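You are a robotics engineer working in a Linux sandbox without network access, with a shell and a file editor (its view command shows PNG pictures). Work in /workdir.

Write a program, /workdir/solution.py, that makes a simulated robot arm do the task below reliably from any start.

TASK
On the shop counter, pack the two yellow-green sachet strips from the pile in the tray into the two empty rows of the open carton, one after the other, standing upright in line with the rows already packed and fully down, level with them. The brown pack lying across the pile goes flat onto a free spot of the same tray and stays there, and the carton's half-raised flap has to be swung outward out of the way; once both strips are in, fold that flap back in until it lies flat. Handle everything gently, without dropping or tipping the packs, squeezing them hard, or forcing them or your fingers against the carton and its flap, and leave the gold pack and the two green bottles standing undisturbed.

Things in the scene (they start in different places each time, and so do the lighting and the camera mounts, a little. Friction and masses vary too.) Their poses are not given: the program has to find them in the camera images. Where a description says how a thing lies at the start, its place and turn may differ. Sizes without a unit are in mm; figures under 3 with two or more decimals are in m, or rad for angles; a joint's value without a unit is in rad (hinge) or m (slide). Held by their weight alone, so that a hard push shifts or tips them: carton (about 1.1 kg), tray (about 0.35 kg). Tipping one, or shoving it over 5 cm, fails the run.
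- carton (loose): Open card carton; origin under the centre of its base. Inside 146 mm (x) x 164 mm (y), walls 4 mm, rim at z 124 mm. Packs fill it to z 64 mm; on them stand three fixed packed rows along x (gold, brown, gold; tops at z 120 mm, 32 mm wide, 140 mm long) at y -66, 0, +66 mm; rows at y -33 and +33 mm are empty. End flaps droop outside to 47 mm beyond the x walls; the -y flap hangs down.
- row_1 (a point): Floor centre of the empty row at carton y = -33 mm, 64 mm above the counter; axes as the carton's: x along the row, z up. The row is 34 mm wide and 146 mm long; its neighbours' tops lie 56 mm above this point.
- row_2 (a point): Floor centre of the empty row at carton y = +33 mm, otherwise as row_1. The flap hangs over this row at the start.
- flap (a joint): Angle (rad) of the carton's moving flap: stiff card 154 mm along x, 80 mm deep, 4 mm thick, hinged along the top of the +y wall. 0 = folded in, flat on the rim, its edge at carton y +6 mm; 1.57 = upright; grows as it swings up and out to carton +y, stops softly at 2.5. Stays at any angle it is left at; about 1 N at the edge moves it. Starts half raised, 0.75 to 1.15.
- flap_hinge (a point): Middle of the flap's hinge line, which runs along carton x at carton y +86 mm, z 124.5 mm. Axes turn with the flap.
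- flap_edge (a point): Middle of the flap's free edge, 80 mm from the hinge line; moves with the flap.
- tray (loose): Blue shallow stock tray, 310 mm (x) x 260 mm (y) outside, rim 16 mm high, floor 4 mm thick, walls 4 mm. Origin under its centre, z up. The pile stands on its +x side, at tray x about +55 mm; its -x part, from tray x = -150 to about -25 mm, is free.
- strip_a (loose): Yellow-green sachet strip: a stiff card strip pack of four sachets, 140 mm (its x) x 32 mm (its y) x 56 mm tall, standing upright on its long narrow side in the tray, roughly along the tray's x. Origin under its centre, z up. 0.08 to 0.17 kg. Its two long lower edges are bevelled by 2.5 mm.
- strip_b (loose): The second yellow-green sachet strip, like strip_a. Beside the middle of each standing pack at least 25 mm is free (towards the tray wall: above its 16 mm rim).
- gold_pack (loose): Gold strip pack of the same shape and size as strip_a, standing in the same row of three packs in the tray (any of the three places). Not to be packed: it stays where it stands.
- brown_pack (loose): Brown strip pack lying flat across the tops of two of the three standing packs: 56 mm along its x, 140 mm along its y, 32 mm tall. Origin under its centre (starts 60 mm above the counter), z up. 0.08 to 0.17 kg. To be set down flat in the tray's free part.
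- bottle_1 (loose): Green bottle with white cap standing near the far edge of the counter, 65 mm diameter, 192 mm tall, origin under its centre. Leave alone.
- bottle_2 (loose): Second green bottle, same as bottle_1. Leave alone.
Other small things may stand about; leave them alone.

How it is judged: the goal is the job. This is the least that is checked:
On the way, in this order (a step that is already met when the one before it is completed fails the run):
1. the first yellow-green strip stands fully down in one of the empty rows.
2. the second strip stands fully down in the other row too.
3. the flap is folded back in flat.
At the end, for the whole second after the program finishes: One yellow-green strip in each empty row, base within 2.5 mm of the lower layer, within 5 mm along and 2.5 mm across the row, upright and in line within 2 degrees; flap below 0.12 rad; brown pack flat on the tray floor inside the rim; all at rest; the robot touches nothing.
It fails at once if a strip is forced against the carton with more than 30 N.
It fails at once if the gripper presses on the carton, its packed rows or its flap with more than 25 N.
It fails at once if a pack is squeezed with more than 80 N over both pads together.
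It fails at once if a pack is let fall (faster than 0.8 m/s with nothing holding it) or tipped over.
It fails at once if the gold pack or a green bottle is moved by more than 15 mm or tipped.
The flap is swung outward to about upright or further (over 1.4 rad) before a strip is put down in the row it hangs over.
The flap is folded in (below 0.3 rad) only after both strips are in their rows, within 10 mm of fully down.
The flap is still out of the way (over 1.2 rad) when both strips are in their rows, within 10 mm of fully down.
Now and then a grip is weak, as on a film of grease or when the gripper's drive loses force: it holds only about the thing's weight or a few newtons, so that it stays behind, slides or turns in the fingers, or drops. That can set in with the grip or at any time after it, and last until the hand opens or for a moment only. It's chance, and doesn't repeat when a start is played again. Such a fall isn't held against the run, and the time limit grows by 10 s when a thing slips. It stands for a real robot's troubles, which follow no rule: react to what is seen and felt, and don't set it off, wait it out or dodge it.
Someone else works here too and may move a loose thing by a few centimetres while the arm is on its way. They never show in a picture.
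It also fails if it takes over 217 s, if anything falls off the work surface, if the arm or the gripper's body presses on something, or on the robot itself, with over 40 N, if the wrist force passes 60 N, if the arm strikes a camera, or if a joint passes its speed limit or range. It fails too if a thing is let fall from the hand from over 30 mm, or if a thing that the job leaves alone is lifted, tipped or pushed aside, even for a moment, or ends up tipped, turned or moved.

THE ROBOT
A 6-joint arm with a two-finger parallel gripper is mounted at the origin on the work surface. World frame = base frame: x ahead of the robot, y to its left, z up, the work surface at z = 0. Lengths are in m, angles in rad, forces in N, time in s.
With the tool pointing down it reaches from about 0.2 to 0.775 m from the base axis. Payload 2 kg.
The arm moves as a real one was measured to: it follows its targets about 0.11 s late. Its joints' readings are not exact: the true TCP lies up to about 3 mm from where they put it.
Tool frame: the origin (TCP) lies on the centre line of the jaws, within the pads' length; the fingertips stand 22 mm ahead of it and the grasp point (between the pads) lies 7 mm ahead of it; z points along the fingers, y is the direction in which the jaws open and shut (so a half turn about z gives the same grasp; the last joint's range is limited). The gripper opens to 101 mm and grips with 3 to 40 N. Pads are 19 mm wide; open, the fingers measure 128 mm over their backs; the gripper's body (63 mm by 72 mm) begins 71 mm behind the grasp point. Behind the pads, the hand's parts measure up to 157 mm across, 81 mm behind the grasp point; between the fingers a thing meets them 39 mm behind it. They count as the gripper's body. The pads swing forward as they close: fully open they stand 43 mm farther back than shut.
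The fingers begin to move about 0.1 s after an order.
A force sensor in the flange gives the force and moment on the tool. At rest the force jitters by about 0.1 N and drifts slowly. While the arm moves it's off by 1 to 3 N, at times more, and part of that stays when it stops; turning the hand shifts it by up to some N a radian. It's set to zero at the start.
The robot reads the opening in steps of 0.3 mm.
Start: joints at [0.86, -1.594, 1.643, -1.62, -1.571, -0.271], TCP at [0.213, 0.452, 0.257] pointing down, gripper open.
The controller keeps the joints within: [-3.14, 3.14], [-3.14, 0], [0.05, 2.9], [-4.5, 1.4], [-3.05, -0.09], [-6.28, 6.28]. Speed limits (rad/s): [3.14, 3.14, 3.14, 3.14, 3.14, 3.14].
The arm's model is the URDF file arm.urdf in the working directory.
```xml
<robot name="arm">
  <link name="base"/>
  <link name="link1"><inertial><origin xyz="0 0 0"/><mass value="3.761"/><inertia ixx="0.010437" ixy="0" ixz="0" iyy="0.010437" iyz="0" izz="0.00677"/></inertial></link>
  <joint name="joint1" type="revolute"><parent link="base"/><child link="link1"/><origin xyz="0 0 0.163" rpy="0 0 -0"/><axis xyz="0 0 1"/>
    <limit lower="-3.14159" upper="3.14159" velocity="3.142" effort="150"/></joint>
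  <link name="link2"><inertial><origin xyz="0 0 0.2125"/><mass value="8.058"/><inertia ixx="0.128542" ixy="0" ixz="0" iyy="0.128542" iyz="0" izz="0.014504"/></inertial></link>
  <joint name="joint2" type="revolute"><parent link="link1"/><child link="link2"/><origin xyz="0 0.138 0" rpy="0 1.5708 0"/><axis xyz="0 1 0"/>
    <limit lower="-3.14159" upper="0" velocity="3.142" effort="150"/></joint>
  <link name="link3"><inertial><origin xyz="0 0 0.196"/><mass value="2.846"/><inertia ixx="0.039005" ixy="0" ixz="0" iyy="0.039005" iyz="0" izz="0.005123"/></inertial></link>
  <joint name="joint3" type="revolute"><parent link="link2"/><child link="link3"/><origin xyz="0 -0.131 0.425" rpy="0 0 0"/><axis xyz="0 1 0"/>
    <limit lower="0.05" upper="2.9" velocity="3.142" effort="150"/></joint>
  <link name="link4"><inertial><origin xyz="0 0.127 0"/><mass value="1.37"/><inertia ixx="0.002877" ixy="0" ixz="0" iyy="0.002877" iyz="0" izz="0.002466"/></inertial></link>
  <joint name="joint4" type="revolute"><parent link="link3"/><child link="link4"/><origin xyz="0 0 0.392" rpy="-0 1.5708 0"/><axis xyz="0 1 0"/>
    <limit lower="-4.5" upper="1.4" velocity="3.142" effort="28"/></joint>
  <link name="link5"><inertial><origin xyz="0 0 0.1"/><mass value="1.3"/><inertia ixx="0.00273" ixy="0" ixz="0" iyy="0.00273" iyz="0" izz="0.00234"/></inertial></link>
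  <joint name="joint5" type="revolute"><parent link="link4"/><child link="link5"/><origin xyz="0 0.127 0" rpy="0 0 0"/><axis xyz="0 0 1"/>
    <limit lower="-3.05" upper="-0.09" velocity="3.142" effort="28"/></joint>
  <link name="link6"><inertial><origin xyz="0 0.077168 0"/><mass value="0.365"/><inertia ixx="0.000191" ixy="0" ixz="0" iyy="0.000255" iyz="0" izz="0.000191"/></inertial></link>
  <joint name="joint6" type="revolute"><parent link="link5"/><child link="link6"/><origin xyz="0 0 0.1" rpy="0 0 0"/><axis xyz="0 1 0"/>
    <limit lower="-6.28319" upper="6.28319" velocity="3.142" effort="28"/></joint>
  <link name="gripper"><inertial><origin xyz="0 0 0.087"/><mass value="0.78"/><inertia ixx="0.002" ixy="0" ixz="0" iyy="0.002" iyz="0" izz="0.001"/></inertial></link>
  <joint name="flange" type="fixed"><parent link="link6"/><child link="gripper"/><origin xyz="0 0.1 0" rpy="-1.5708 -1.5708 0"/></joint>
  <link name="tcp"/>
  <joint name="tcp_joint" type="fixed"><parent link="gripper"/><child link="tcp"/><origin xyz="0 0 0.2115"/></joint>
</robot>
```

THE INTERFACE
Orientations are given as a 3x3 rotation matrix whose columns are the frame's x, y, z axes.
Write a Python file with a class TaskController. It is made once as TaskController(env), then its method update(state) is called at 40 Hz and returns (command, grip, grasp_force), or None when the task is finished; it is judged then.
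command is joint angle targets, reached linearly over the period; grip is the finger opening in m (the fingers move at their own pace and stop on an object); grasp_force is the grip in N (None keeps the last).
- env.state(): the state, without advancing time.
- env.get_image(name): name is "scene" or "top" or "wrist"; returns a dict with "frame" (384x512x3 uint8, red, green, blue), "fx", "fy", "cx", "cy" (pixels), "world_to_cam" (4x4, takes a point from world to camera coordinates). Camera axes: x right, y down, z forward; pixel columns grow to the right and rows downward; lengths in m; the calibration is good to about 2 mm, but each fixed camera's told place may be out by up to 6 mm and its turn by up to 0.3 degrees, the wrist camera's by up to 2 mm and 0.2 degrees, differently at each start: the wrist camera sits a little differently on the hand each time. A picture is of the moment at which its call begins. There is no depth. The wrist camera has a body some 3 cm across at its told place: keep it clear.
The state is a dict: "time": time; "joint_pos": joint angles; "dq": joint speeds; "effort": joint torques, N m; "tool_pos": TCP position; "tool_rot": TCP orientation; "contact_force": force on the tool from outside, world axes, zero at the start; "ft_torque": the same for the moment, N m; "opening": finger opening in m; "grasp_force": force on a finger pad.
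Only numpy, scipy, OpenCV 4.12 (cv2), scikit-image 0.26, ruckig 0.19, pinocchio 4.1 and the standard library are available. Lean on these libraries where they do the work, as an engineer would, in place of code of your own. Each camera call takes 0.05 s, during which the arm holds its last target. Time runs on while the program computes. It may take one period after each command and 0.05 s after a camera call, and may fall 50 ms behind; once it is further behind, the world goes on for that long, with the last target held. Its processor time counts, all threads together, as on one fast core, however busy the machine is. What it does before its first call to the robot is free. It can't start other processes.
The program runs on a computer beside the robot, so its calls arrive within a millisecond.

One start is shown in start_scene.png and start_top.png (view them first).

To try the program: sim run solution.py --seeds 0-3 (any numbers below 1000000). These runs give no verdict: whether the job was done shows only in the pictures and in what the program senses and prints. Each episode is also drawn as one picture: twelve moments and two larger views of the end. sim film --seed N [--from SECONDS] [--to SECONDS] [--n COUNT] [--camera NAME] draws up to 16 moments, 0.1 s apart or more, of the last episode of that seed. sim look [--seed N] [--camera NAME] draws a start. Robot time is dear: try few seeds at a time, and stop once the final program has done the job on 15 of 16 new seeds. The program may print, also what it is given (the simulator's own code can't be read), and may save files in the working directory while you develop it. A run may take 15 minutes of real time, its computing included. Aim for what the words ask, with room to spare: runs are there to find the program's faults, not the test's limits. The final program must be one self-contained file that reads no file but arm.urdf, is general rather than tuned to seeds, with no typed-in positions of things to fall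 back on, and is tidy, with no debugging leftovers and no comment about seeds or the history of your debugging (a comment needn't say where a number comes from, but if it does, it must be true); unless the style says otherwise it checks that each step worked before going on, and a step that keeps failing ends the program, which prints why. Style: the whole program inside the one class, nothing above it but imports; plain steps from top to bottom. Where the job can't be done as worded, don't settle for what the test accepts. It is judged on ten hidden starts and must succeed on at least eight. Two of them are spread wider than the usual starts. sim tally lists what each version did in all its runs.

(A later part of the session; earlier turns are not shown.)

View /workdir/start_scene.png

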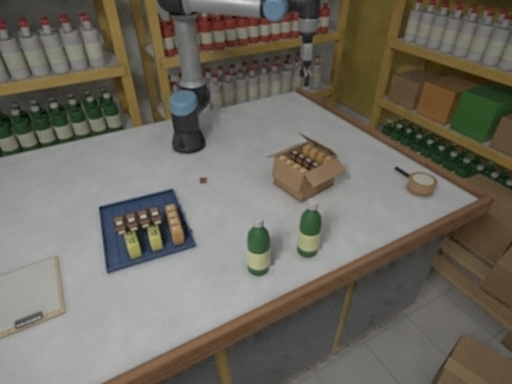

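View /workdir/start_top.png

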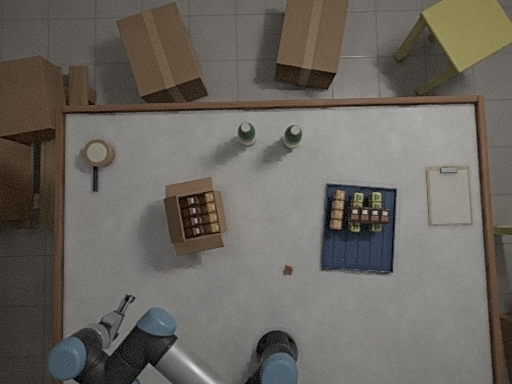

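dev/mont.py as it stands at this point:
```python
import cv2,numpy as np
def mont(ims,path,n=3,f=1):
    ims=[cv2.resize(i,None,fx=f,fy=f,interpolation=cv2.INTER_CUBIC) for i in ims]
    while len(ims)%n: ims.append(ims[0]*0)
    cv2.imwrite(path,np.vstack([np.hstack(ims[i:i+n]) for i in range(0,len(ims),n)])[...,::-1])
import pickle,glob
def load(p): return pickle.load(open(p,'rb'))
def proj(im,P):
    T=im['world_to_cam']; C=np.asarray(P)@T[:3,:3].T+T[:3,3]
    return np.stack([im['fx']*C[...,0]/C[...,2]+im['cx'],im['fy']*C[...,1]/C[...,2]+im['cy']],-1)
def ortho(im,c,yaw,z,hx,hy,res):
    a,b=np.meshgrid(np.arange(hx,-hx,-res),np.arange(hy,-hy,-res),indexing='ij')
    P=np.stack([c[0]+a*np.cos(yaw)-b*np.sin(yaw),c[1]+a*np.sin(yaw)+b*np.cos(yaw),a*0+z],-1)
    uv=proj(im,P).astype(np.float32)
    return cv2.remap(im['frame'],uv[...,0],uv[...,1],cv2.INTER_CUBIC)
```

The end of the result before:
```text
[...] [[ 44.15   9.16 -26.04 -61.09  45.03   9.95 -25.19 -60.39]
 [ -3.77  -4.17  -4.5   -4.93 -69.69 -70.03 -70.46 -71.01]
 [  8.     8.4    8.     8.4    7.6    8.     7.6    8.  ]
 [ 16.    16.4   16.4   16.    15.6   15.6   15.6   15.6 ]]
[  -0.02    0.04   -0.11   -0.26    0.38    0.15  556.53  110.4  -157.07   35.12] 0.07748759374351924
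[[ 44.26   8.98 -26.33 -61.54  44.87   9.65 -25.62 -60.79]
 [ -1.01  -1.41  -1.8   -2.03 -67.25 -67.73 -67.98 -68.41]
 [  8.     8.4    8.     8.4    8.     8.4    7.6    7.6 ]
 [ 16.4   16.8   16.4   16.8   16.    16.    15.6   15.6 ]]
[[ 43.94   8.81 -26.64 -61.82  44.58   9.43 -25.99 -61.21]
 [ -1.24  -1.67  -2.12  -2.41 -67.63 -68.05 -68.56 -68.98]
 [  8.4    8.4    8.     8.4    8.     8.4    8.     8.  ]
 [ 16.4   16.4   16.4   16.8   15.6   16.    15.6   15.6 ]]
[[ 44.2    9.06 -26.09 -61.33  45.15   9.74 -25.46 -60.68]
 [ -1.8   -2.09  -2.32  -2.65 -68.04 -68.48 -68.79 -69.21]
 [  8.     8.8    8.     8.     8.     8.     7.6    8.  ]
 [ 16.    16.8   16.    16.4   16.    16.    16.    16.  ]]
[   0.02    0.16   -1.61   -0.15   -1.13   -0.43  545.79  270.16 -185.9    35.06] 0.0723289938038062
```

```bash
cd /workdir; cat > dev/z.py <<'E'
import sys;sys.path.insert(0,'dev')
from mont import *
np.set_printoptions(precision=2,suppress=True,linewidth=170)
L=load(sorted(glob.glob('data/cap*'))[0])
def grid(o):
    o=o.copy()
    for k in range(0,o.shape[0],100): o[k,::4]=(255,0,0)
    for k in range(0,o.shape[1],50): o[::4,k]=(255,0,0)
    return o
yaw=-.15707; c=np.array([.55653,.1104])+.0054*np.array([-np.sin(yaw),np.cos(yaw)])
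ims=[grid(ortho(L[2],c,yaw,.1203,.09,.09,.0002)),grid(ortho(L[4],c,yaw,.1203,.09,.09,.0002))]
t=L[6]['state']['tool_pos']
ims+=[grid(ortho(L[8],t,-.18,.06,.09,.09,.0002)),grid(ortho(L[7],t,-.18,.092,.09,.09,.0002))]
mont(ims,'pics/m.png',2)
E
python dev/z.py
```

View /workdir/pics/m.png

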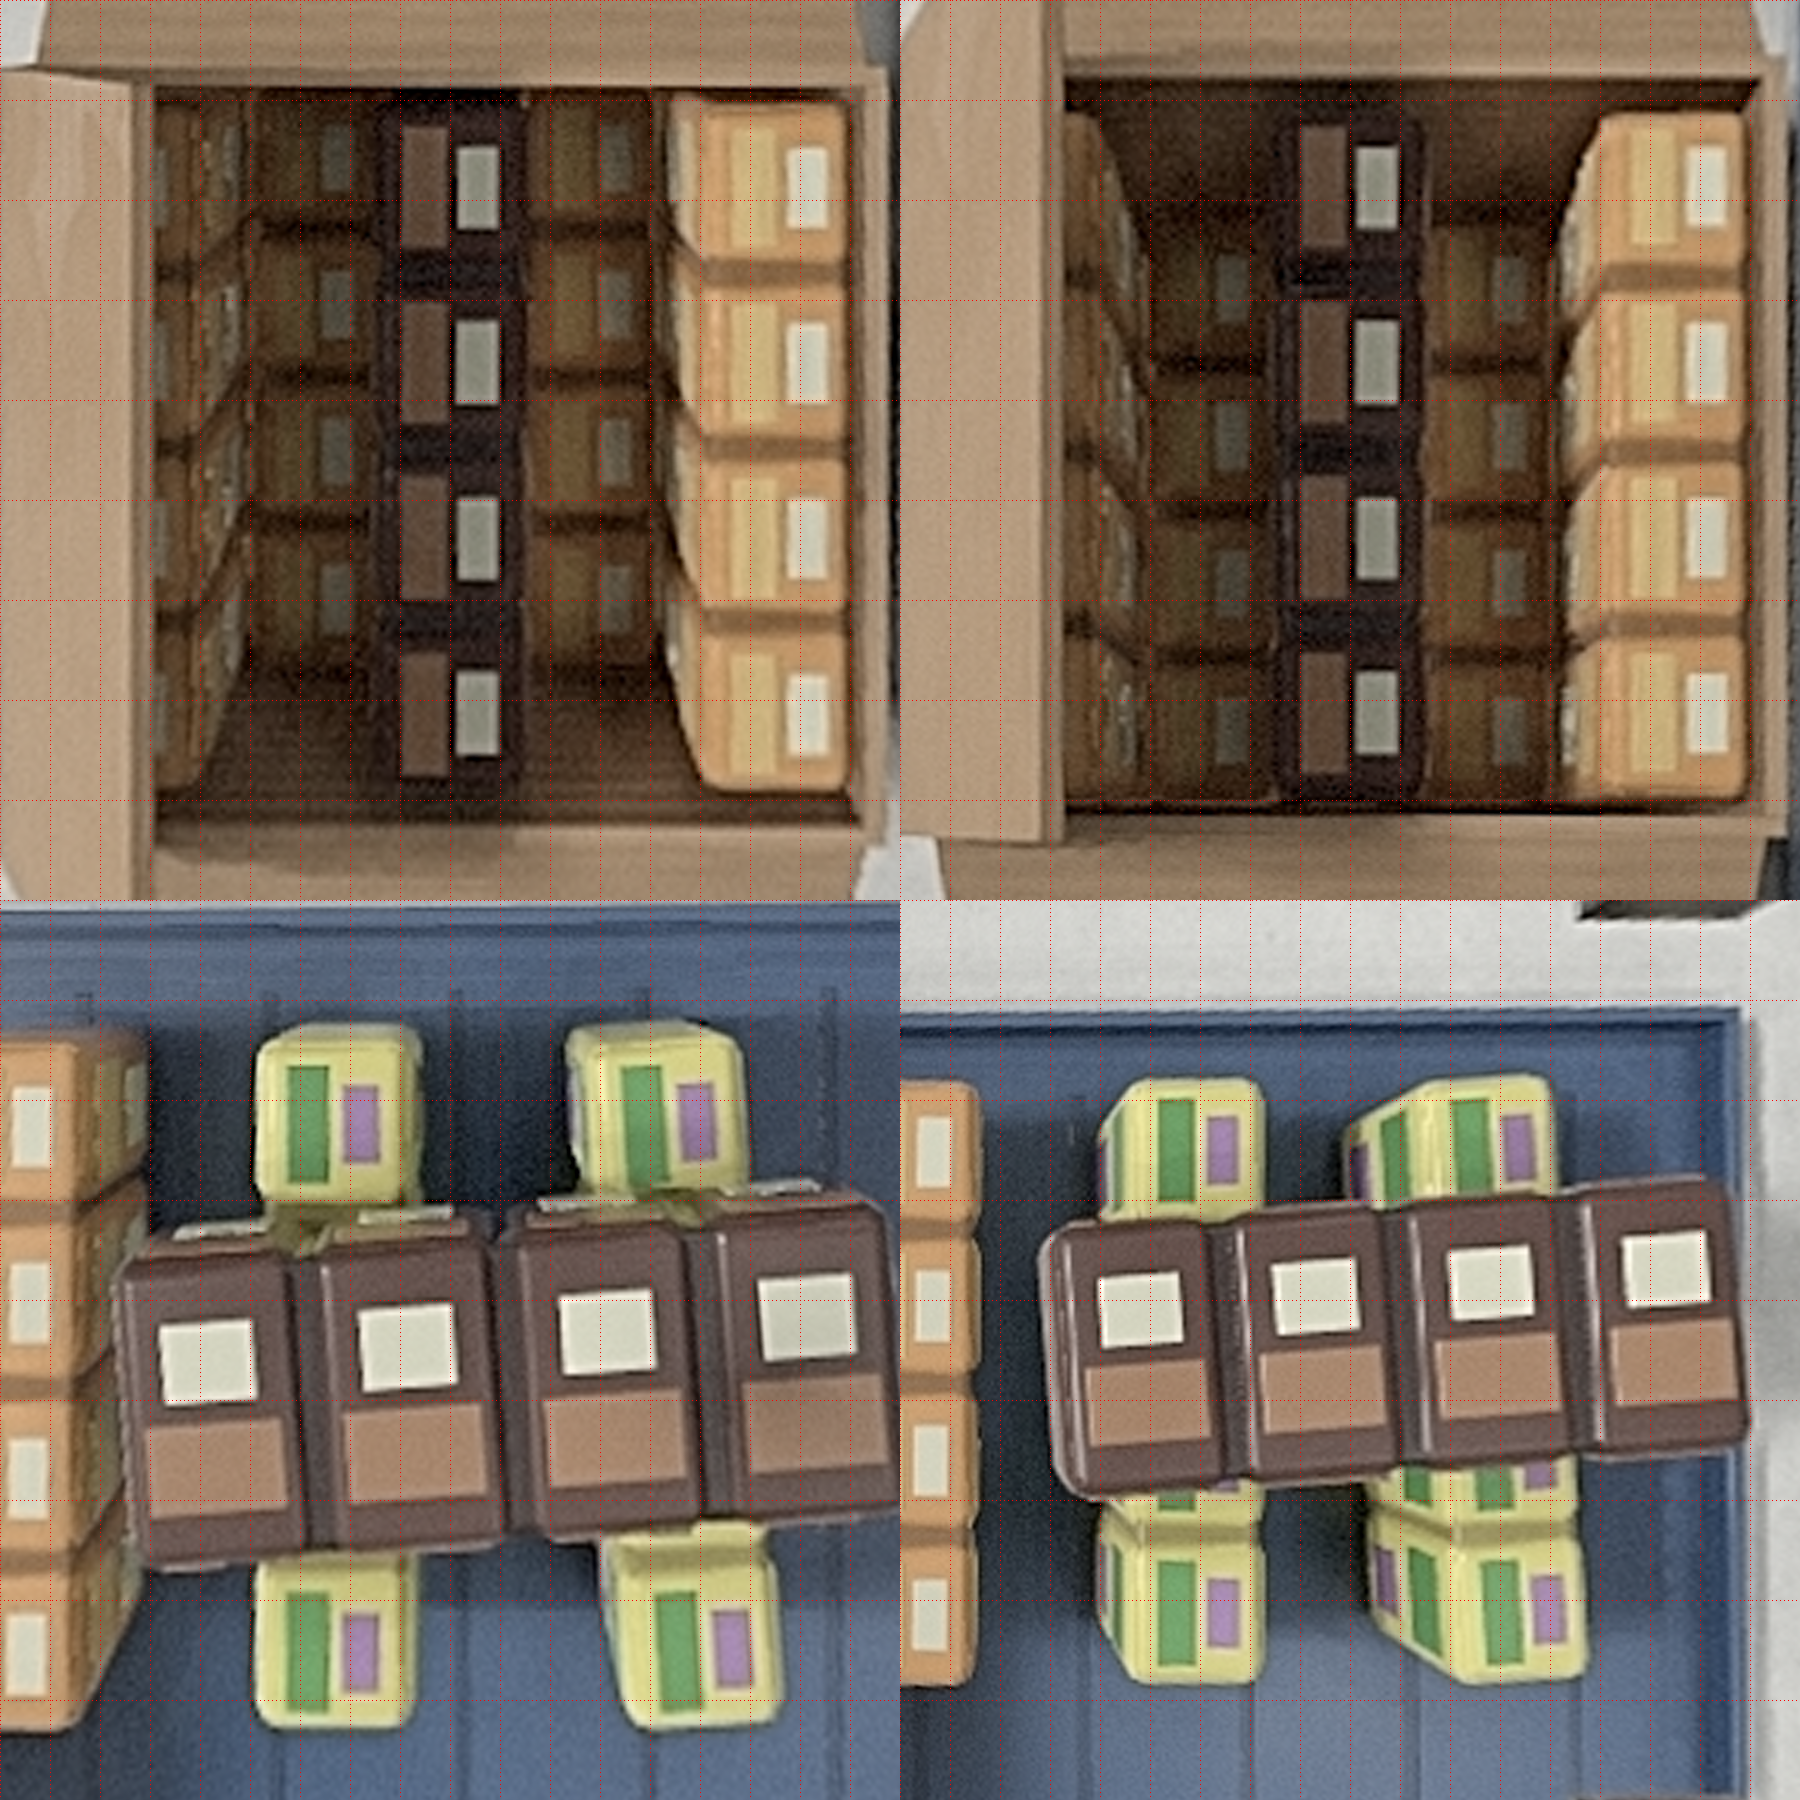

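```bash
cd /workdir; cat > solution.py <<'E'
from collections import namedtuple
from itertools import combinations

import cv2
import numpy as np
import pinocchio as pin
import ruckig


class TaskController:
    DT = 0.025
    Pose = namedtuple("Pose", "xy z yaw")

    LENGTH, WIDTH, HEIGHT = 0.140, 0.032, 0.056
    SACHETS = 0.035 * np.array([-1.5, -0.5, 0.5, 1.5])
    NARROW_LABEL, WIDE_LABEL = 0.0053, 0.0094
    ROW_TOP, RIM = 0.120, 0.124
    EMPTY_ROWS = (-0.033, 0.033)
    HINGE_Y, HINGE_Z, FLAP = 0.086, 0.1245, 0.080
    TRAY_FLOOR, TRAY_RIM = 0.004, 0.016
    FINGER = 0.0135
    TRAVEL_Z = 0.28
    SQUEEZE = 18.0
    STRIP_DEPTH, BROWN_DEPTH = 0.011, 0.020
    CREEP = 0.005
    TRIES = 4

    def __init__(self, env):
        self.model = pin.buildModelFromUrdf("arm.urdf")
        self.data = self.model.createData()
        self.tcp = self.model.getFrameId("tcp")
        self.env = env
        self.state = env.state()
        self.q = np.array(self.state["joint_pos"])
        rot = self.state["tool_rot"]
        self.target = np.array([*self.state["tool_pos"], np.arctan2(rot[1, 0], rot[0, 0]), 0.0])
        self.opening, self.squeeze = 0.1, self.SQUEEZE
        self.rest_force = np.zeros(3)
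        self.holding = False
        self.tray = self.carton = None
        self.steps = self.job()

    def update(self, state):
        self.state = state
        try:
            next(self.steps)
        except StopIteration:
            return None
        except RuntimeError as why:
            print(f"Stopped at {state['time']:.1f} s: {why}")
            return None
        return self.q, self.opening, self.squeeze

    # ------------------------------------------------------------------ the job

    def job(self):
        tray_xy, carton_xy = self.survey()
        self.tray = self.Pose(tray_xy, 0.0, 0.0)
        self.carton_xy = carton_xy
        yield from self.repeat("laying the brown pack aside", self.lay_brown_aside)
        yield from self.repeat("opening the flap", self.open_flap)
        for row in self.EMPTY_ROWS:
            yield from self.repeat("packing a strip", self.pack_strip, row)
        yield from self.repeat("folding the flap in", self.close_flap)
        print(f"Done at {self.state['time']:.1f} s")

    def repeat(self, name, step, *args):
        for _ in range(self.TRIES):
            trouble = yield from step(*args)
            if trouble is None:
                return
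            print(f"{self.state['time']:.1f} s, {name}: {trouble}")
        raise RuntimeError(f"{name} failed {self.TRIES} times, last: {trouble}")

    def lay_brown_aside(self):
        brown = yield from self.view_tray()
        if brown is None:
            return "tray or brown pack not seen"
        if self.lies_aside(brown):
            return None
        trouble = yield from self.pick(brown, self.find_brown, self.HEIGHT, self.BROWN_DEPTH, np.pi / 2)
        if trouble:
            return trouble
        reach = self.tip(self.HEIGHT) + self.WIDTH - self.BROWN_DEPTH
        yield from self.move(z=self.TRAY_FLOOR + self.HEIGHT + 0.012 + reach, speed=0.05)
        spot = self.to_world(self.tray, -0.094)
        yield from self.move(spot, yaw=self.nearest(self.tray.yaw + np.pi / 2, self.target[3]), speed=0.12)
        yield from self.set_down(self.TRAY_FLOOR + reach, self.HEIGHT)
        brown = yield from self.view_tray()
        if brown is None or not self.lies_aside(brown):
            return "it does not lie flat in the tray's free part"

    def lies_aside(self, brown):
        ends = np.array([-1 - 1j, -1 + 1j, 1 - 1j, 1 + 1j])
        corners = self.to_local(self.tray, self.to_world(brown, ends.real * 0.07 + 1j * ends.imag * 0.028))
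        return (abs(brown.z - self.TRAY_FLOOR - self.WIDTH) < 0.006 and corners.real.min() > -0.151
                and corners.real.max() < 0 and abs(corners.imag).max() < 0.126)

    def open_flap(self):
        angle = yield from self.view_carton()
        if angle is None:
            return "carton not seen"
        yield from self.fingers(0.0)
        angles = np.linspace(0.7, 2.05, 28)
        path = [self.flap_push(a, outward=True) for a in angles]
        yield from self.move(complex(*path[0][:2]), yaw=path[0][3])
        yield from self.settle()
        if not (yield from self.follow(path[:1], 0.08, 8)):
            yield from self.follow(path, 0.05, 10)
        yield from self.follow([self.flap_push(1.8, outward=True)], 0.08)
        angle = yield from self.view_carton()

    def close_flap(self):
        angle = yield from self.view_carton()
        if angle is None:
            return "carton not seen"
        yield from self.fingers(0.0)
        path = [self.flap_push(a, outward=False) for a in np.linspace(2.35, 0.12, 45)]
        yield from self.move(complex(*path[0][:2]), yaw=path[0][3])
        yield from self.settle()
        if not (yield from self.follow(path[:1], 0.08, 8)):
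            if not (yield from self.follow(path, 0.05, 10)):
                yield from self.settle()
                yield from self.move(z=self.carton.z + 0.004 + self.tip(0), speed=0.003, limit=4)
        angle = yield from self.view_carton()

    def flap_push(self, angle, outward):
        ray = -np.exp(-1j * angle)
        side = -1 if outward else 1
        touch = self.HINGE_Y + 1j * self.HINGE_Z + 0.064 * ray - side * 0.002j * ray
        edge = self.HINGE_Y + (self.FLAP * ray - side * 0.002j * ray).real
        y = side * (max(side * touch.real, side * edge) + self.FINGER)
        xy = self.to_world(self.carton, 1j * y)
        z = touch.imag + self.carton.z - self.ROW_TOP + self.tip(0)
        return [xy.real, xy.imag, z, self.nearest(self.carton.yaw), 0.0]

    def pack_strip(self, row):
        yield from self.travel(self.to_world(self.tray, 0.03), self.nearest(self.tray.yaw))
        yield from self.fingers(0.046)
        strips = self.find_strips((yield from self.look()))
        strips = [s for s in strips if abs(s.xy - self.carton.xy) > 0.09]
        if not strips:
            return "no strip seen"
        strip = min(strips, key=lambda s: abs(s.xy - self.carton.xy))
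        trouble = yield from self.pick(strip, self.find_strips, self.WIDTH, self.STRIP_DEPTH, 0)
        if trouble:
            return trouble
        held = self.find_held((yield from self.look()), self.picked)
        if held is None:
            return "strip not seen in the fingers"
        in_hand = self.relative(self.hand(), held)
        yield from self.move(z=self.target[2] + 0.01, speed=0.03)
        yaw = self.nearest(self.carton.yaw)
        yield from self.travel(self.to_world(self.carton, 0.033j) - 0.05 * np.exp(1j * yaw), yaw, 0.2)
        pic = yield from self.look()
        self.carton = self.find_carton(pic, self.carton) or self.carton
        held = self.find_held(pic, self.compose(self.hand(), in_hand))
        if held is None:
            return "strip lost"
        yield from self.line_up(held, row)
        yield from self.move(z=self.target[2] + self.carton.z + 0.014 + self.HEIGHT - held.z, speed=0.15)
        for _ in range(3):
            pic = yield from self.look()
            self.carton = self.find_carton(pic, self.carton) or self.carton
            held = self.find_held(pic, self.compose(self.hand(), in_hand))
            if held is None:
                return "strip lost"
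            if (yield from self.line_up(held, row)) < 0.0005:
                break
        yield from self.settle()
        level = self.target[2] + self.carton.z + self.HEIGHT - held.z
        bottom = self.carton.z + self.tip(self.WIDTH)
        for z, speed, limit in ((level + 0.007, 0.02, 8), (level - 0.004, self.CREEP, 8),
                                (bottom + 0.006, 0.02, 10), (bottom + 0.0025, self.CREEP, 6)):
            if (yield from self.move(z=z, speed=speed, limit=limit)):
                raise RuntimeError("blocked")
        self.holding = False
        self.squeeze = 3.0
        yield from self.wait(0.3)
        for self.opening in np.linspace(0.031, 0.034, 60):
            yield
        yield from self.fingers(0.04)
        yield from self.view_carton()

    def line_up(self, held, row):
        turn = self.nearest(self.carton.yaw - held.yaw)
        hand = self.hand()
        xy = self.to_world(self.carton, 1j * row) + (hand.xy - held.xy) * np.exp(1j * turn)
        yield from self.move(complex(*self.target[:2]) + xy - hand.xy, yaw=self.target[3] + turn, speed=0.15)
        return abs(xy - hand.xy) + abs(turn) * self.LENGTH / 2

    def pick(self, pack, find, width, depth, across):
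        yield from self.fingers(width + 0.014)
        for _ in range(4):
            yaw = self.nearest(pack.yaw, across)
            yield from self.move(pack.xy, yaw=yaw)
            yield from self.move(z=max(pack.z, 0.06) + 0.025 + self.tip(self.opening))
            seen = find((yield from self.look()))
            seen = min(seen, key=lambda s: abs(s.xy - pack.xy), default=None)
            if seen is None:
                return "pack not seen from close by"
            shift, pack = abs(seen.xy - pack.xy), seen
            if shift < 0.004:
                break
        yield from self.move(pack.xy, yaw=self.nearest(pack.yaw, yaw))
        yield from self.settle()
        top = pack.z + self.tip(self.opening)
        for z, speed in ((top + 0.004, 0.05), (top - 0.003, 0.008), (pack.z - depth + self.tip(width), 0.02)):
            if (yield from self.move(z=z, speed=speed, limit=5)):
                return "the fingers met something"
        self.squeeze = self.SQUEEZE
        for self.opening in np.arange(self.opening, width - 0.002, -0.03 * self.DT):
            yield
        yield from self.fingers(width - 0.012)
        if abs(self.state["opening"] - width) > 0.003:
            yield from self.fingers(width + 0.014)
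            return "the fingers did not close on the pack"
        self.picked, self.holding = pack, True

    def set_down(self, z, width):
        yield from self.settle()
        if not (yield from self.move(z=z + 0.006, speed=0.04, limit=6)):
            yield from self.move(z=z - 0.005, speed=0.004, limit=3)
        self.holding = False
        yield from self.fingers(width + 0.012)
        yield from self.move(z=self.target[2] + 0.03, speed=0.1)

    def view_tray(self):
        yaw = self.nearest(self.tray.yaw)
        yield from self.fingers(0.1, wait=False)
        yield from self.travel(self.tray.xy + 0.04 * np.exp(1j * yaw), yaw)
        pic = yield from self.look()
        tray, browns = self.find_tray(pic), self.find_brown(pic)
        if tray is None or not browns:
            return None
        if self.carton is None and browns[0].z > 0.08:
            tray = tray._replace(yaw=self.nearest(tray.yaw, np.angle(browns[0].xy - tray.xy)))
        self.tray = tray._replace(yaw=self.nearest(tray.yaw, self.tray.yaw))
        return browns[0]

    def view_carton(self):
        xy, yaw = (self.carton.xy, self.nearest(self.carton.yaw)) if self.carton else (self.carton_xy, 0.0)
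        yield from self.travel(xy - 0.03 * np.exp(1j * yaw), yaw)
        pic = yield from self.look()
        carton = self.find_carton(pic, self.carton)
        if carton is None:
            return None
        self.carton = carton
        return 1.0

    # ------------------------------------------------------------------ seeing

    def look(self):
        yield from self.settle()
        return self.env.get_image("wrist")

    def survey(self):
        pic = self.env.get_image("top")
        hue, sat, _ = cv2.split(cv2.cvtColor(cv2.GaussianBlur(pic["frame"], (5, 5), 0), cv2.COLOR_RGB2HSV))
        rows, cols = np.indices(hue.shape)
        ground = self.to_plane(pic, cols, rows, 0.0)
        near = (abs(ground) < 0.92) & (ground.real > 0.15)

        def biggest(mask, z):
            mask = cv2.morphologyEx(mask.astype(np.uint8), cv2.MORPH_CLOSE, np.ones((5, 5)))
            mask = cv2.morphologyEx(mask, cv2.MORPH_OPEN, np.ones((3, 3)))
            outlines = cv2.findContours(mask, cv2.RETR_EXTERNAL, cv2.CHAIN_APPROX_NONE)[0]
            if not outlines:
                raise RuntimeError("the top camera does not show the tray and the carton")
            outline = cv2.convexHull(max(outlines, key=cv2.contourArea))
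            (u, v), _, _ = cv2.minAreaRect(outline)
            return self.to_plane(pic, u, v, z), cv2.fillConvexPoly(np.zeros_like(mask), outline, 1) > 0

        tray_xy, tray = biggest(near & (hue > 95) & (hue < 125) & (sat > 70), self.TRAY_RIM)
        carton_xy, _ = biggest(near & ~tray & (hue > 4) & (hue < 24) & (sat > 70), self.RIM)
        return tray_xy, carton_xy

    def find_tray(self, pic):
        hue, sat, val = cv2.split(cv2.cvtColor(cv2.GaussianBlur(pic["frame"], (3, 3), 0), cv2.COLOR_RGB2HSV))
        blue = ((hue > 98) & (hue < 122) & (sat > 65) & (val > 30)).astype(np.uint8)
        outlines = cv2.findContours(blue, cv2.RETR_EXTERNAL, cv2.CHAIN_APPROX_NONE)[0]
        outlines = [o[:, 0] for o in outlines if cv2.contourArea(o) > 300]
        if not outlines:
            return None
        rim = self.to_plane(pic, *np.vstack(outlines).T, self.TRAY_RIM)
        centre, size, turn = cv2.minAreaRect(np.float32([rim.real, rim.imag]).T)
        if abs(max(size) - 0.31) > 0.015 or abs(min(size) - 0.26) > 0.015:
            return None
        return self.Pose(complex(*centre), 0.0, np.radians(turn + 90 * (size[1] > size[0])))

    def find_brown(self, pic):
        z, found = 0.065, []
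        for row in self.rows(self.labels(pic, "white", z, 0.0145), 0.3):
            row = self.band_to_the_left(pic, row, z, self.WIDE_LABEL)
            if self.on_brown(pic, row, z).all():
                found.append(self.fit(pic, self.SACHETS - 1j * self.WIDE_LABEL, row, z))
        return found

    def find_strips(self, pic):
        z, found = 0.08, []
        green = self.labels(pic, "green", z, 0.0085)
        for purple in self.rows(self.labels(pic, "purple", z, 0.0075), 0.35):
            for row in (purple, purple[::-1]):
                model = self.SACHETS - 1j * self.NARROW_LABEL
                scale, origin = np.polyfit(model, row, 1)
                hit, bands = self.match(scale * model.conj() + origin, green, 0.002)
                if hit.sum() >= 3:
                    found.append(self.fit(pic, np.r_[model, model.conj()[hit]], np.r_[row, bands], z))
        return [s for s in found if not any(abs(o.xy - s.xy) < 0.028 and o.z > s.z for o in found)]

    def find_held(self, pic, guess):
        model, seen = [], []
        for colour, side, width in (("purple", -1j, 0.0075), ("green", 1j, 0.0085)):
            spots = self.SACHETS + side * self.NARROW_LABEL
            hit, points = self.match(self.to_world(guess, spots), self.labels(pic, colour, guess.z, width, 0.15), 0.006)
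            model += list(spots[hit])
            seen += list(points)
        return self.fit(pic, np.array(model), np.array(seen), guess.z) if len(seen) >= 4 else None

    def find_carton(self, pic, last):
        z = self.ROW_TOP
        seen = self.labels(pic, "white", z, 0.0083, 0.25)
        model = (self.SACHETS + 1j * (np.array([[-0.066], [0], [0.066]]) - self.NARROW_LABEL))
        guesses = [last] if last else []
        for row in self.rows(seen, 0.04):
            brown = self.on_brown(pic, row, z).all()
            if last:
                row = row if (np.exp(-1j * last.yaw) * (row[3] - row[0])).real > 0 else row[::-1]
            elif brown:
                row = self.band_to_the_left(pic, row, z, self.NARROW_LABEL)
            else:
                continue
            guesses += [self.fit(pic, m, row, z) for m in (model[1:2] if brown else model[::2])]
        best = []
        for guess in guesses:
            spots = model.ravel()
            hit, points = self.match(self.to_world(guess, spots), seen, 0.004)
            if hit.sum() >= 4 and np.ptp(spots[hit].imag) > 0.03:
                best.append((hit.sum(), self.fit(pic, spots[hit], points, z)))
        return max(best, key=lambda b: b[0])[1] if best else None

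    def labels(self, pic, colour, z, width, slack=0.4):
        red, green, blue = cv2.split(cv2.GaussianBlur(pic["frame"], (0, 0), 0.7).astype(np.float32) + 1)
        if colour == "white":
            mser = cv2.MSER_create(delta=4, min_area=25, max_area=2500, max_variation=0.3)
            mser.setPass2Only(True)
            regions = mser.detectRegions((blue - 1).astype(np.uint8))[0]
            regions = [r for r in regions if np.mean((blue / red)[r[:, 1], r[:, 0]]) > 0.72]
        else:
            mask = ((green > 1.2 * red) & (green > 1.1 * blue) if colour == "green"
                    else (red > 1.1 * green) & (blue > 1.1 * green))
            count, index, stats, _ = cv2.connectedComponentsWithStats(mask.astype(np.uint8), connectivity=4)
            regions = [np.argwhere(index[y:y + h, x:x + w] == k)[:, ::-1] + (x, y)
                       for k, (x, y, w, h, area) in enumerate(stats) if k and 15 < area < 4000]
        size = np.array([0.024 if colour == "green" else 0.016, width])
        found = []
        for pixels in regions:
            points = self.to_plane(pic, *pixels.T, z)
            sides = np.sqrt(12 * abs(np.linalg.eigvalsh(np.cov(points.real, points.imag))))[::-1]
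            misfit = abs(sides / size - 1)
            if misfit[0] < slack and misfit[1] < slack + 0.1:
                found.append((misfit.sum(), points.mean()))
        centres = []
        for _, centre in sorted(found, key=lambda f: f[0]):
            if all(abs(centre - c) > 0.005 for c in centres):
                centres.append(centre)
        return np.array(centres, complex)

    def rows(self, points, slack):
        for a, b in combinations(points, 2):
            if abs(abs(b - a) / np.ptp(self.SACHETS) - 1) < slack:
                hit, row = self.match(np.linspace(a, b, 4), points, 0.002)
                if hit.all():
                    yield row

    def on_brown(self, pic, row, z):
        step = (row[3] - row[0]) / 3
        beside = np.maximum(self.colour(pic, row + 0.34 * step, z), self.colour(pic, row - 0.34 * step, z))
        return beside[:, 0] < 0.72 * self.colour(pic, row, z)[:, 0]

    def band_to_the_left(self, pic, row, z, offset):
        left = 1.7j * offset * (row[3] - row[0]) / np.ptp(self.SACHETS)
        warmth = [np.median(self.colour(pic, row + s, z) @ [1, 0, -1]) for s in (left, -left)]
        return row if warmth[0] > warmth[1] else row[::-1]

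    @staticmethod
    def match(expected, seen, tolerance):
        if not len(seen):
            return np.zeros(len(expected), bool), seen
        gaps = abs(expected[:, None] - seen)
        hit = gaps.min(1) < tolerance
        return hit, seen[gaps.argmin(1)[hit]]

    def fit(self, pic, model, seen, z):
        scale, origin = np.polyfit(model, seen, 1)
        eye = np.linalg.inv(pic["world_to_cam"])[:3, 3]
        foot = complex(*eye[:2])
        return self.Pose(foot + (origin - foot) / abs(scale), eye[2] - (eye[2] - z) / abs(scale), np.angle(scale))

    @staticmethod
    def to_plane(pic, u, v, z):
        to_world = np.linalg.inv(pic["world_to_cam"])
        a, b = (u - pic["cx"]) / pic["fx"], (v - pic["cy"]) / pic["fy"]
        dx, dy, dz = (r[0] * a + r[1] * b + r[2] for r in to_world[:3])
        return complex(*to_world[:2, 3]) + (dx + 1j * dy) * (z - to_world[2, 3]) / dz

    @staticmethod
    def colour(pic, xy, z):
        x, y, depth = (r[0] * xy.real + r[1] * xy.imag + r[2] * z + r[3] for r in pic["world_to_cam"][:3])
        u, v = np.atleast_2d(pic["fx"] * x / depth + pic["cx"], pic["fy"] * y / depth + pic["cy"])
        values = cv2.remap(pic["frame"], np.float32(u), np.float32(v), cv2.INTER_LINEAR)
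        return values.reshape(*np.shape(xy), 3).astype(float)

    # ------------------------------------------------------------------ geometry

    @staticmethod
    def to_world(pose, local):
        return pose.xy + local * np.exp(1j * pose.yaw)

    @staticmethod
    def to_local(pose, xy):
        return (xy - pose.xy) * np.exp(-1j * pose.yaw)

    def relative(self, base, pose):
        return self.Pose(self.to_local(base, pose.xy), pose.z - base.z, pose.yaw - base.yaw)

    def compose(self, base, pose):
        return self.Pose(self.to_world(base, pose.xy), base.z + pose.z, base.yaw + pose.yaw)

    def hand(self):
        pos, rot = self.state["tool_pos"], self.state["tool_rot"]
        return self.Pose(complex(*pos[:2]), pos[2], np.arctan2(rot[1, 0], rot[0, 0]))

    @staticmethod
    def nearest(yaw, to=0.0):
        return to + (yaw - to + np.pi / 2) % np.pi - np.pi / 2

    @staticmethod
    def tip(opening):
        return np.sqrt(0.055 ** 2 - (opening / 2 + 0.0034) ** 2) - 0.0329

    # ------------------------------------------------------------------ moving

    def wait(self, seconds):
        for _ in range(round(seconds / self.DT)):
            yield

    def settle(self):
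        yield from self.wait(0.25)
        forces = []
        for _ in range(4):
            yield
            forces.append(self.state["contact_force"])
        self.rest_force = np.mean(forces, 0)

    def fingers(self, opening, wait=True):
        self.opening = opening
        if wait and abs(self.state["opening"] - opening) > 0.001:
            yield from self.wait(0.3 + abs(self.state["opening"] - opening) / 0.22)

    def travel(self, xy, yaw, speed=0.3):
        yield from self.move(z=self.TRAVEL_Z, speed=speed)
        yield from self.move(xy, yaw=yaw, speed=speed)

    def move(self, xy=None, z=None, yaw=None, pitch=None, speed=0.3, limit=None):
        goal = [*((None, None) if xy is None else (xy.real, xy.imag)), z, yaw, pitch]
        return (yield from self.follow([[t if g is None else g for g, t in zip(goal, self.target)]], speed, limit))

    def follow(self, waypoints, speed, limit=None):
        weights = np.array([1, 1, 1, 0.18, 0.25])
        poses, joints = [self.target], [self.q]
        for goal in np.array(waypoints):
            count = int(np.linalg.norm((goal - poses[-1]) * weights) / 0.004) + 2
            for pose in np.linspace(poses[-1], goal, count)[1:]:
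                poses.append(pose)
                joints.append(self.solve(pose, joints[-1]))
        path = np.hstack([poses, joints])
        lengths = np.maximum(np.linalg.norm(np.diff(poses, axis=0) * weights, axis=1),
                             abs(np.diff(joints, axis=0)).max(1) * speed / 1.8)
        along = np.r_[0, np.cumsum(lengths + 1e-9)]
        plan, profile = ruckig.InputParameter(1), ruckig.Trajectory(1)
        plan.current_position, plan.target_position = [0.0], [along[-1]]
        plan.max_velocity, plan.max_acceleration, plan.max_jerk = [speed], [0.8], [6.0]
        ruckig.Ruckig(1).calculate(plan, profile)
        sent = [path[0]]
        for t in np.arange(self.DT, profile.duration + self.DT, self.DT):
            here = profile.at_time(min(t, profile.duration))[0][0]
            sent.append(np.array([np.interp(here, along, column) for column in path.T]))
            self.target, self.q = np.split(sent[-1], [5])
            yield
            if limit and np.linalg.norm(self.state["contact_force"] - self.rest_force) > limit:
                self.target, self.q = np.split(sent[max(len(sent) - 7, 0)], [5])
                yield
                return True
        return False

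    def solve(self, pose, q):
        goal = pin.SE3(pin.rpy.rpyToMatrix(np.pi, pose[4], pose[3]), pose[:3])
        for _ in range(30):
            pin.framesForwardKinematics(self.model, self.data, q)
            error = pin.log6(self.data.oMf[self.tcp].actInv(goal)).vector
            if abs(error).max() < 1e-6:
                if (q > self.model.lowerPositionLimit).all() and (q < self.model.upperPositionLimit).all():
                    return q
                break
            q = q + np.linalg.solve(pin.computeFrameJacobian(self.model, self.data, q, self.tcp), error)
        raise RuntimeError(f"the arm cannot reach {np.round(pose[:3], 3)}")
E
cat > dev/wrap.py <<'E'

import pickle as _pk, time as _tm, os as _os, sys as _sys
_Base = TaskController
class _Env:
    def __init__(s, env, owner): s.e, s.o = env, owner
    def state(s): return s.e.state()
    def get_image(s, n):
        p = s.e.get_image(n); s.o.pics.append({**p, 'state': s.o.state, 'cam': n, 'where': s.o.where()}); return p
def _fmt(r):
    if isinstance(r, list): return [_fmt(x) for x in r]
    if hasattr(r, 'yaw'): return f'({r.xy.real*1e3:.1f},{r.xy.imag*1e3:.1f},{r.z*1e3:.1f},{np.degrees(r.yaw):.2f})'
    return r
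class TaskController(_Base):
    def __init__(s, env):
        s.pics, s.trace, s.notes = [], [], []
        super().__init__(_Env(env, s))
        for n in dir(_Base):
            if n.startswith('find_') or n in ('flap_angle',):
                def w(*a, _f=getattr(s, n), _n=n, **k):
                    r = _f(*a, **k)
                    s.notes.append(f"{s.state['time']:.1f} #{len(s.pics)-1} {_n} {_fmt(r)}" + (f" in hand {_fmt(s.relative(s.hand(), r))}" if _n=='find_held' and r else '')); return r
                setattr(s, n, w)
    def where(s):
        f, out = _sys._getframe(), []
        while f: out.append(f.f_code.co_name); f = f.f_back
        return out[2:-2][:4]
    def update(s, st):
        try: r = super().update(st)
        except Exception:
            import traceback; print(traceback.format_exc()); r = None
        g, names = s.steps, []
        while g is not None and hasattr(g, 'gi_code'): names.append(g.gi_code.co_name); g = g.gi_yieldfrom
        s.trace.append((st['time'], *st['tool_pos'], *st['contact_force'], st['opening'], st['grasp_force'], s.opening, *(st['contact_force'] - s.rest_force), '/'.join(names[2:])))
        if r is None or (st['time'] > 215 and not hasattr(s,'dumped')):
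            s.dumped=1
            tag = f"{_tm.time():.3f}"[-9:]
            _pk.dump(dict(pics=s.pics, trace=s.trace, notes=s.notes), open(f'/workdir/data/run_{tag}.pkl', 'wb')); print('log', tag)
        return r
E
cat > dev/off.py <<'E'
import sys;sys.path.insert(0,'dev');sys.path.insert(0,'.')
from mont import *
import solution,time
np.set_printoptions(precision=2,suppress=True,linewidth=170)
C=solution.TaskController.__new__(solution.TaskController)
def fmt(r):
    if isinstance(r, list): return [fmt(x) for x in r]
    if hasattr(r, 'yaw'): return f'({r.xy.real*1e3:.1f},{r.xy.imag*1e3:.1f},{r.z*1e3:.1f},{np.degrees(r.yaw):.2f})'
    return r
def run(tag): return load(glob.glob(f'data/run_*{tag}*')[0])
E
python - <<'E'
import sys;sys.path.insert(0,'dev')
from off import *
for f in sorted(glob.glob('data/cap*'))[:2]:
    L=load(f)
    class E: get_image=lambda n:L[0]
    C.env=E; print(C.survey())
    for p in L[2:9]:
        t=time.time();print(p['tag'],fmt(C.find_carton(p,None)),fmt(C.find_tray(p)),fmt(C.find_brown(p)),fmt(C.find_strips(p)),round(time.time()-t,2))
E
```

```text
(np.complex128(0.5646831667412879-0.14085749509533324j), np.complex128(0.5642118964265818+0.11266500412908853j))
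carton (557.7,115.6,121.4,-9.01) None ['(555.4,101.1,121.3,170.90)'] [] 0.33
carton (557.6,115.8,120.7,-9.05) None ['(555.3,101.4,121.5,171.11)'] [] 0.23
carton (557.2,115.8,120.4,-8.98) None ['(555.0,101.3,120.1,170.97)'] [] 0.28
tray None None ['(621.4,-163.1,92.7,83.97)'] [] 0.3
pile None None ['(621.8,-163.7,93.3,84.08)'] [] 0.25
pile None (556.4,-142.3,0.0,170.08) ['(622.0,-163.5,93.0,84.06)'] [] 0.23
pile None None ['(622.2,-163.8,93.2,84.08)'] [] 0.21
(np.complex128(0.5294043013908651-0.1545762715019957j), np.complex128(0.5534068952133167+0.2678377777518368j))
carton (547.5,275.6,122.2,-10.67) None ['(544.5,261.2,121.5,169.29)'] [] 0.17
carton (546.5,276.0,122.0,-10.53) None ['(543.8,261.4,121.6,169.38)'] [] 0.11
carton (546.3,275.1,121.6,-10.62) None ['(543.4,260.8,122.3,169.42)'] [] 0.13
tray None None ['(587.5,-161.4,93.1,94.50)'] [] 0.12
pile None None ['(587.7,-161.8,93.9,94.56)'] ['(571.5,-61.9,60.8,8.19)'] 0.17
pile None (524.0,-156.2,0.0,5.74) ['(588.3,-161.3,92.8,94.74)'] ['(571.7,-61.4,61.8,8.27)'] 0.16
pile None None ['(588.9,-161.3,93.8,94.51)'] ['(572.9,-61.9,62.7,8.12)'] 0.2
```

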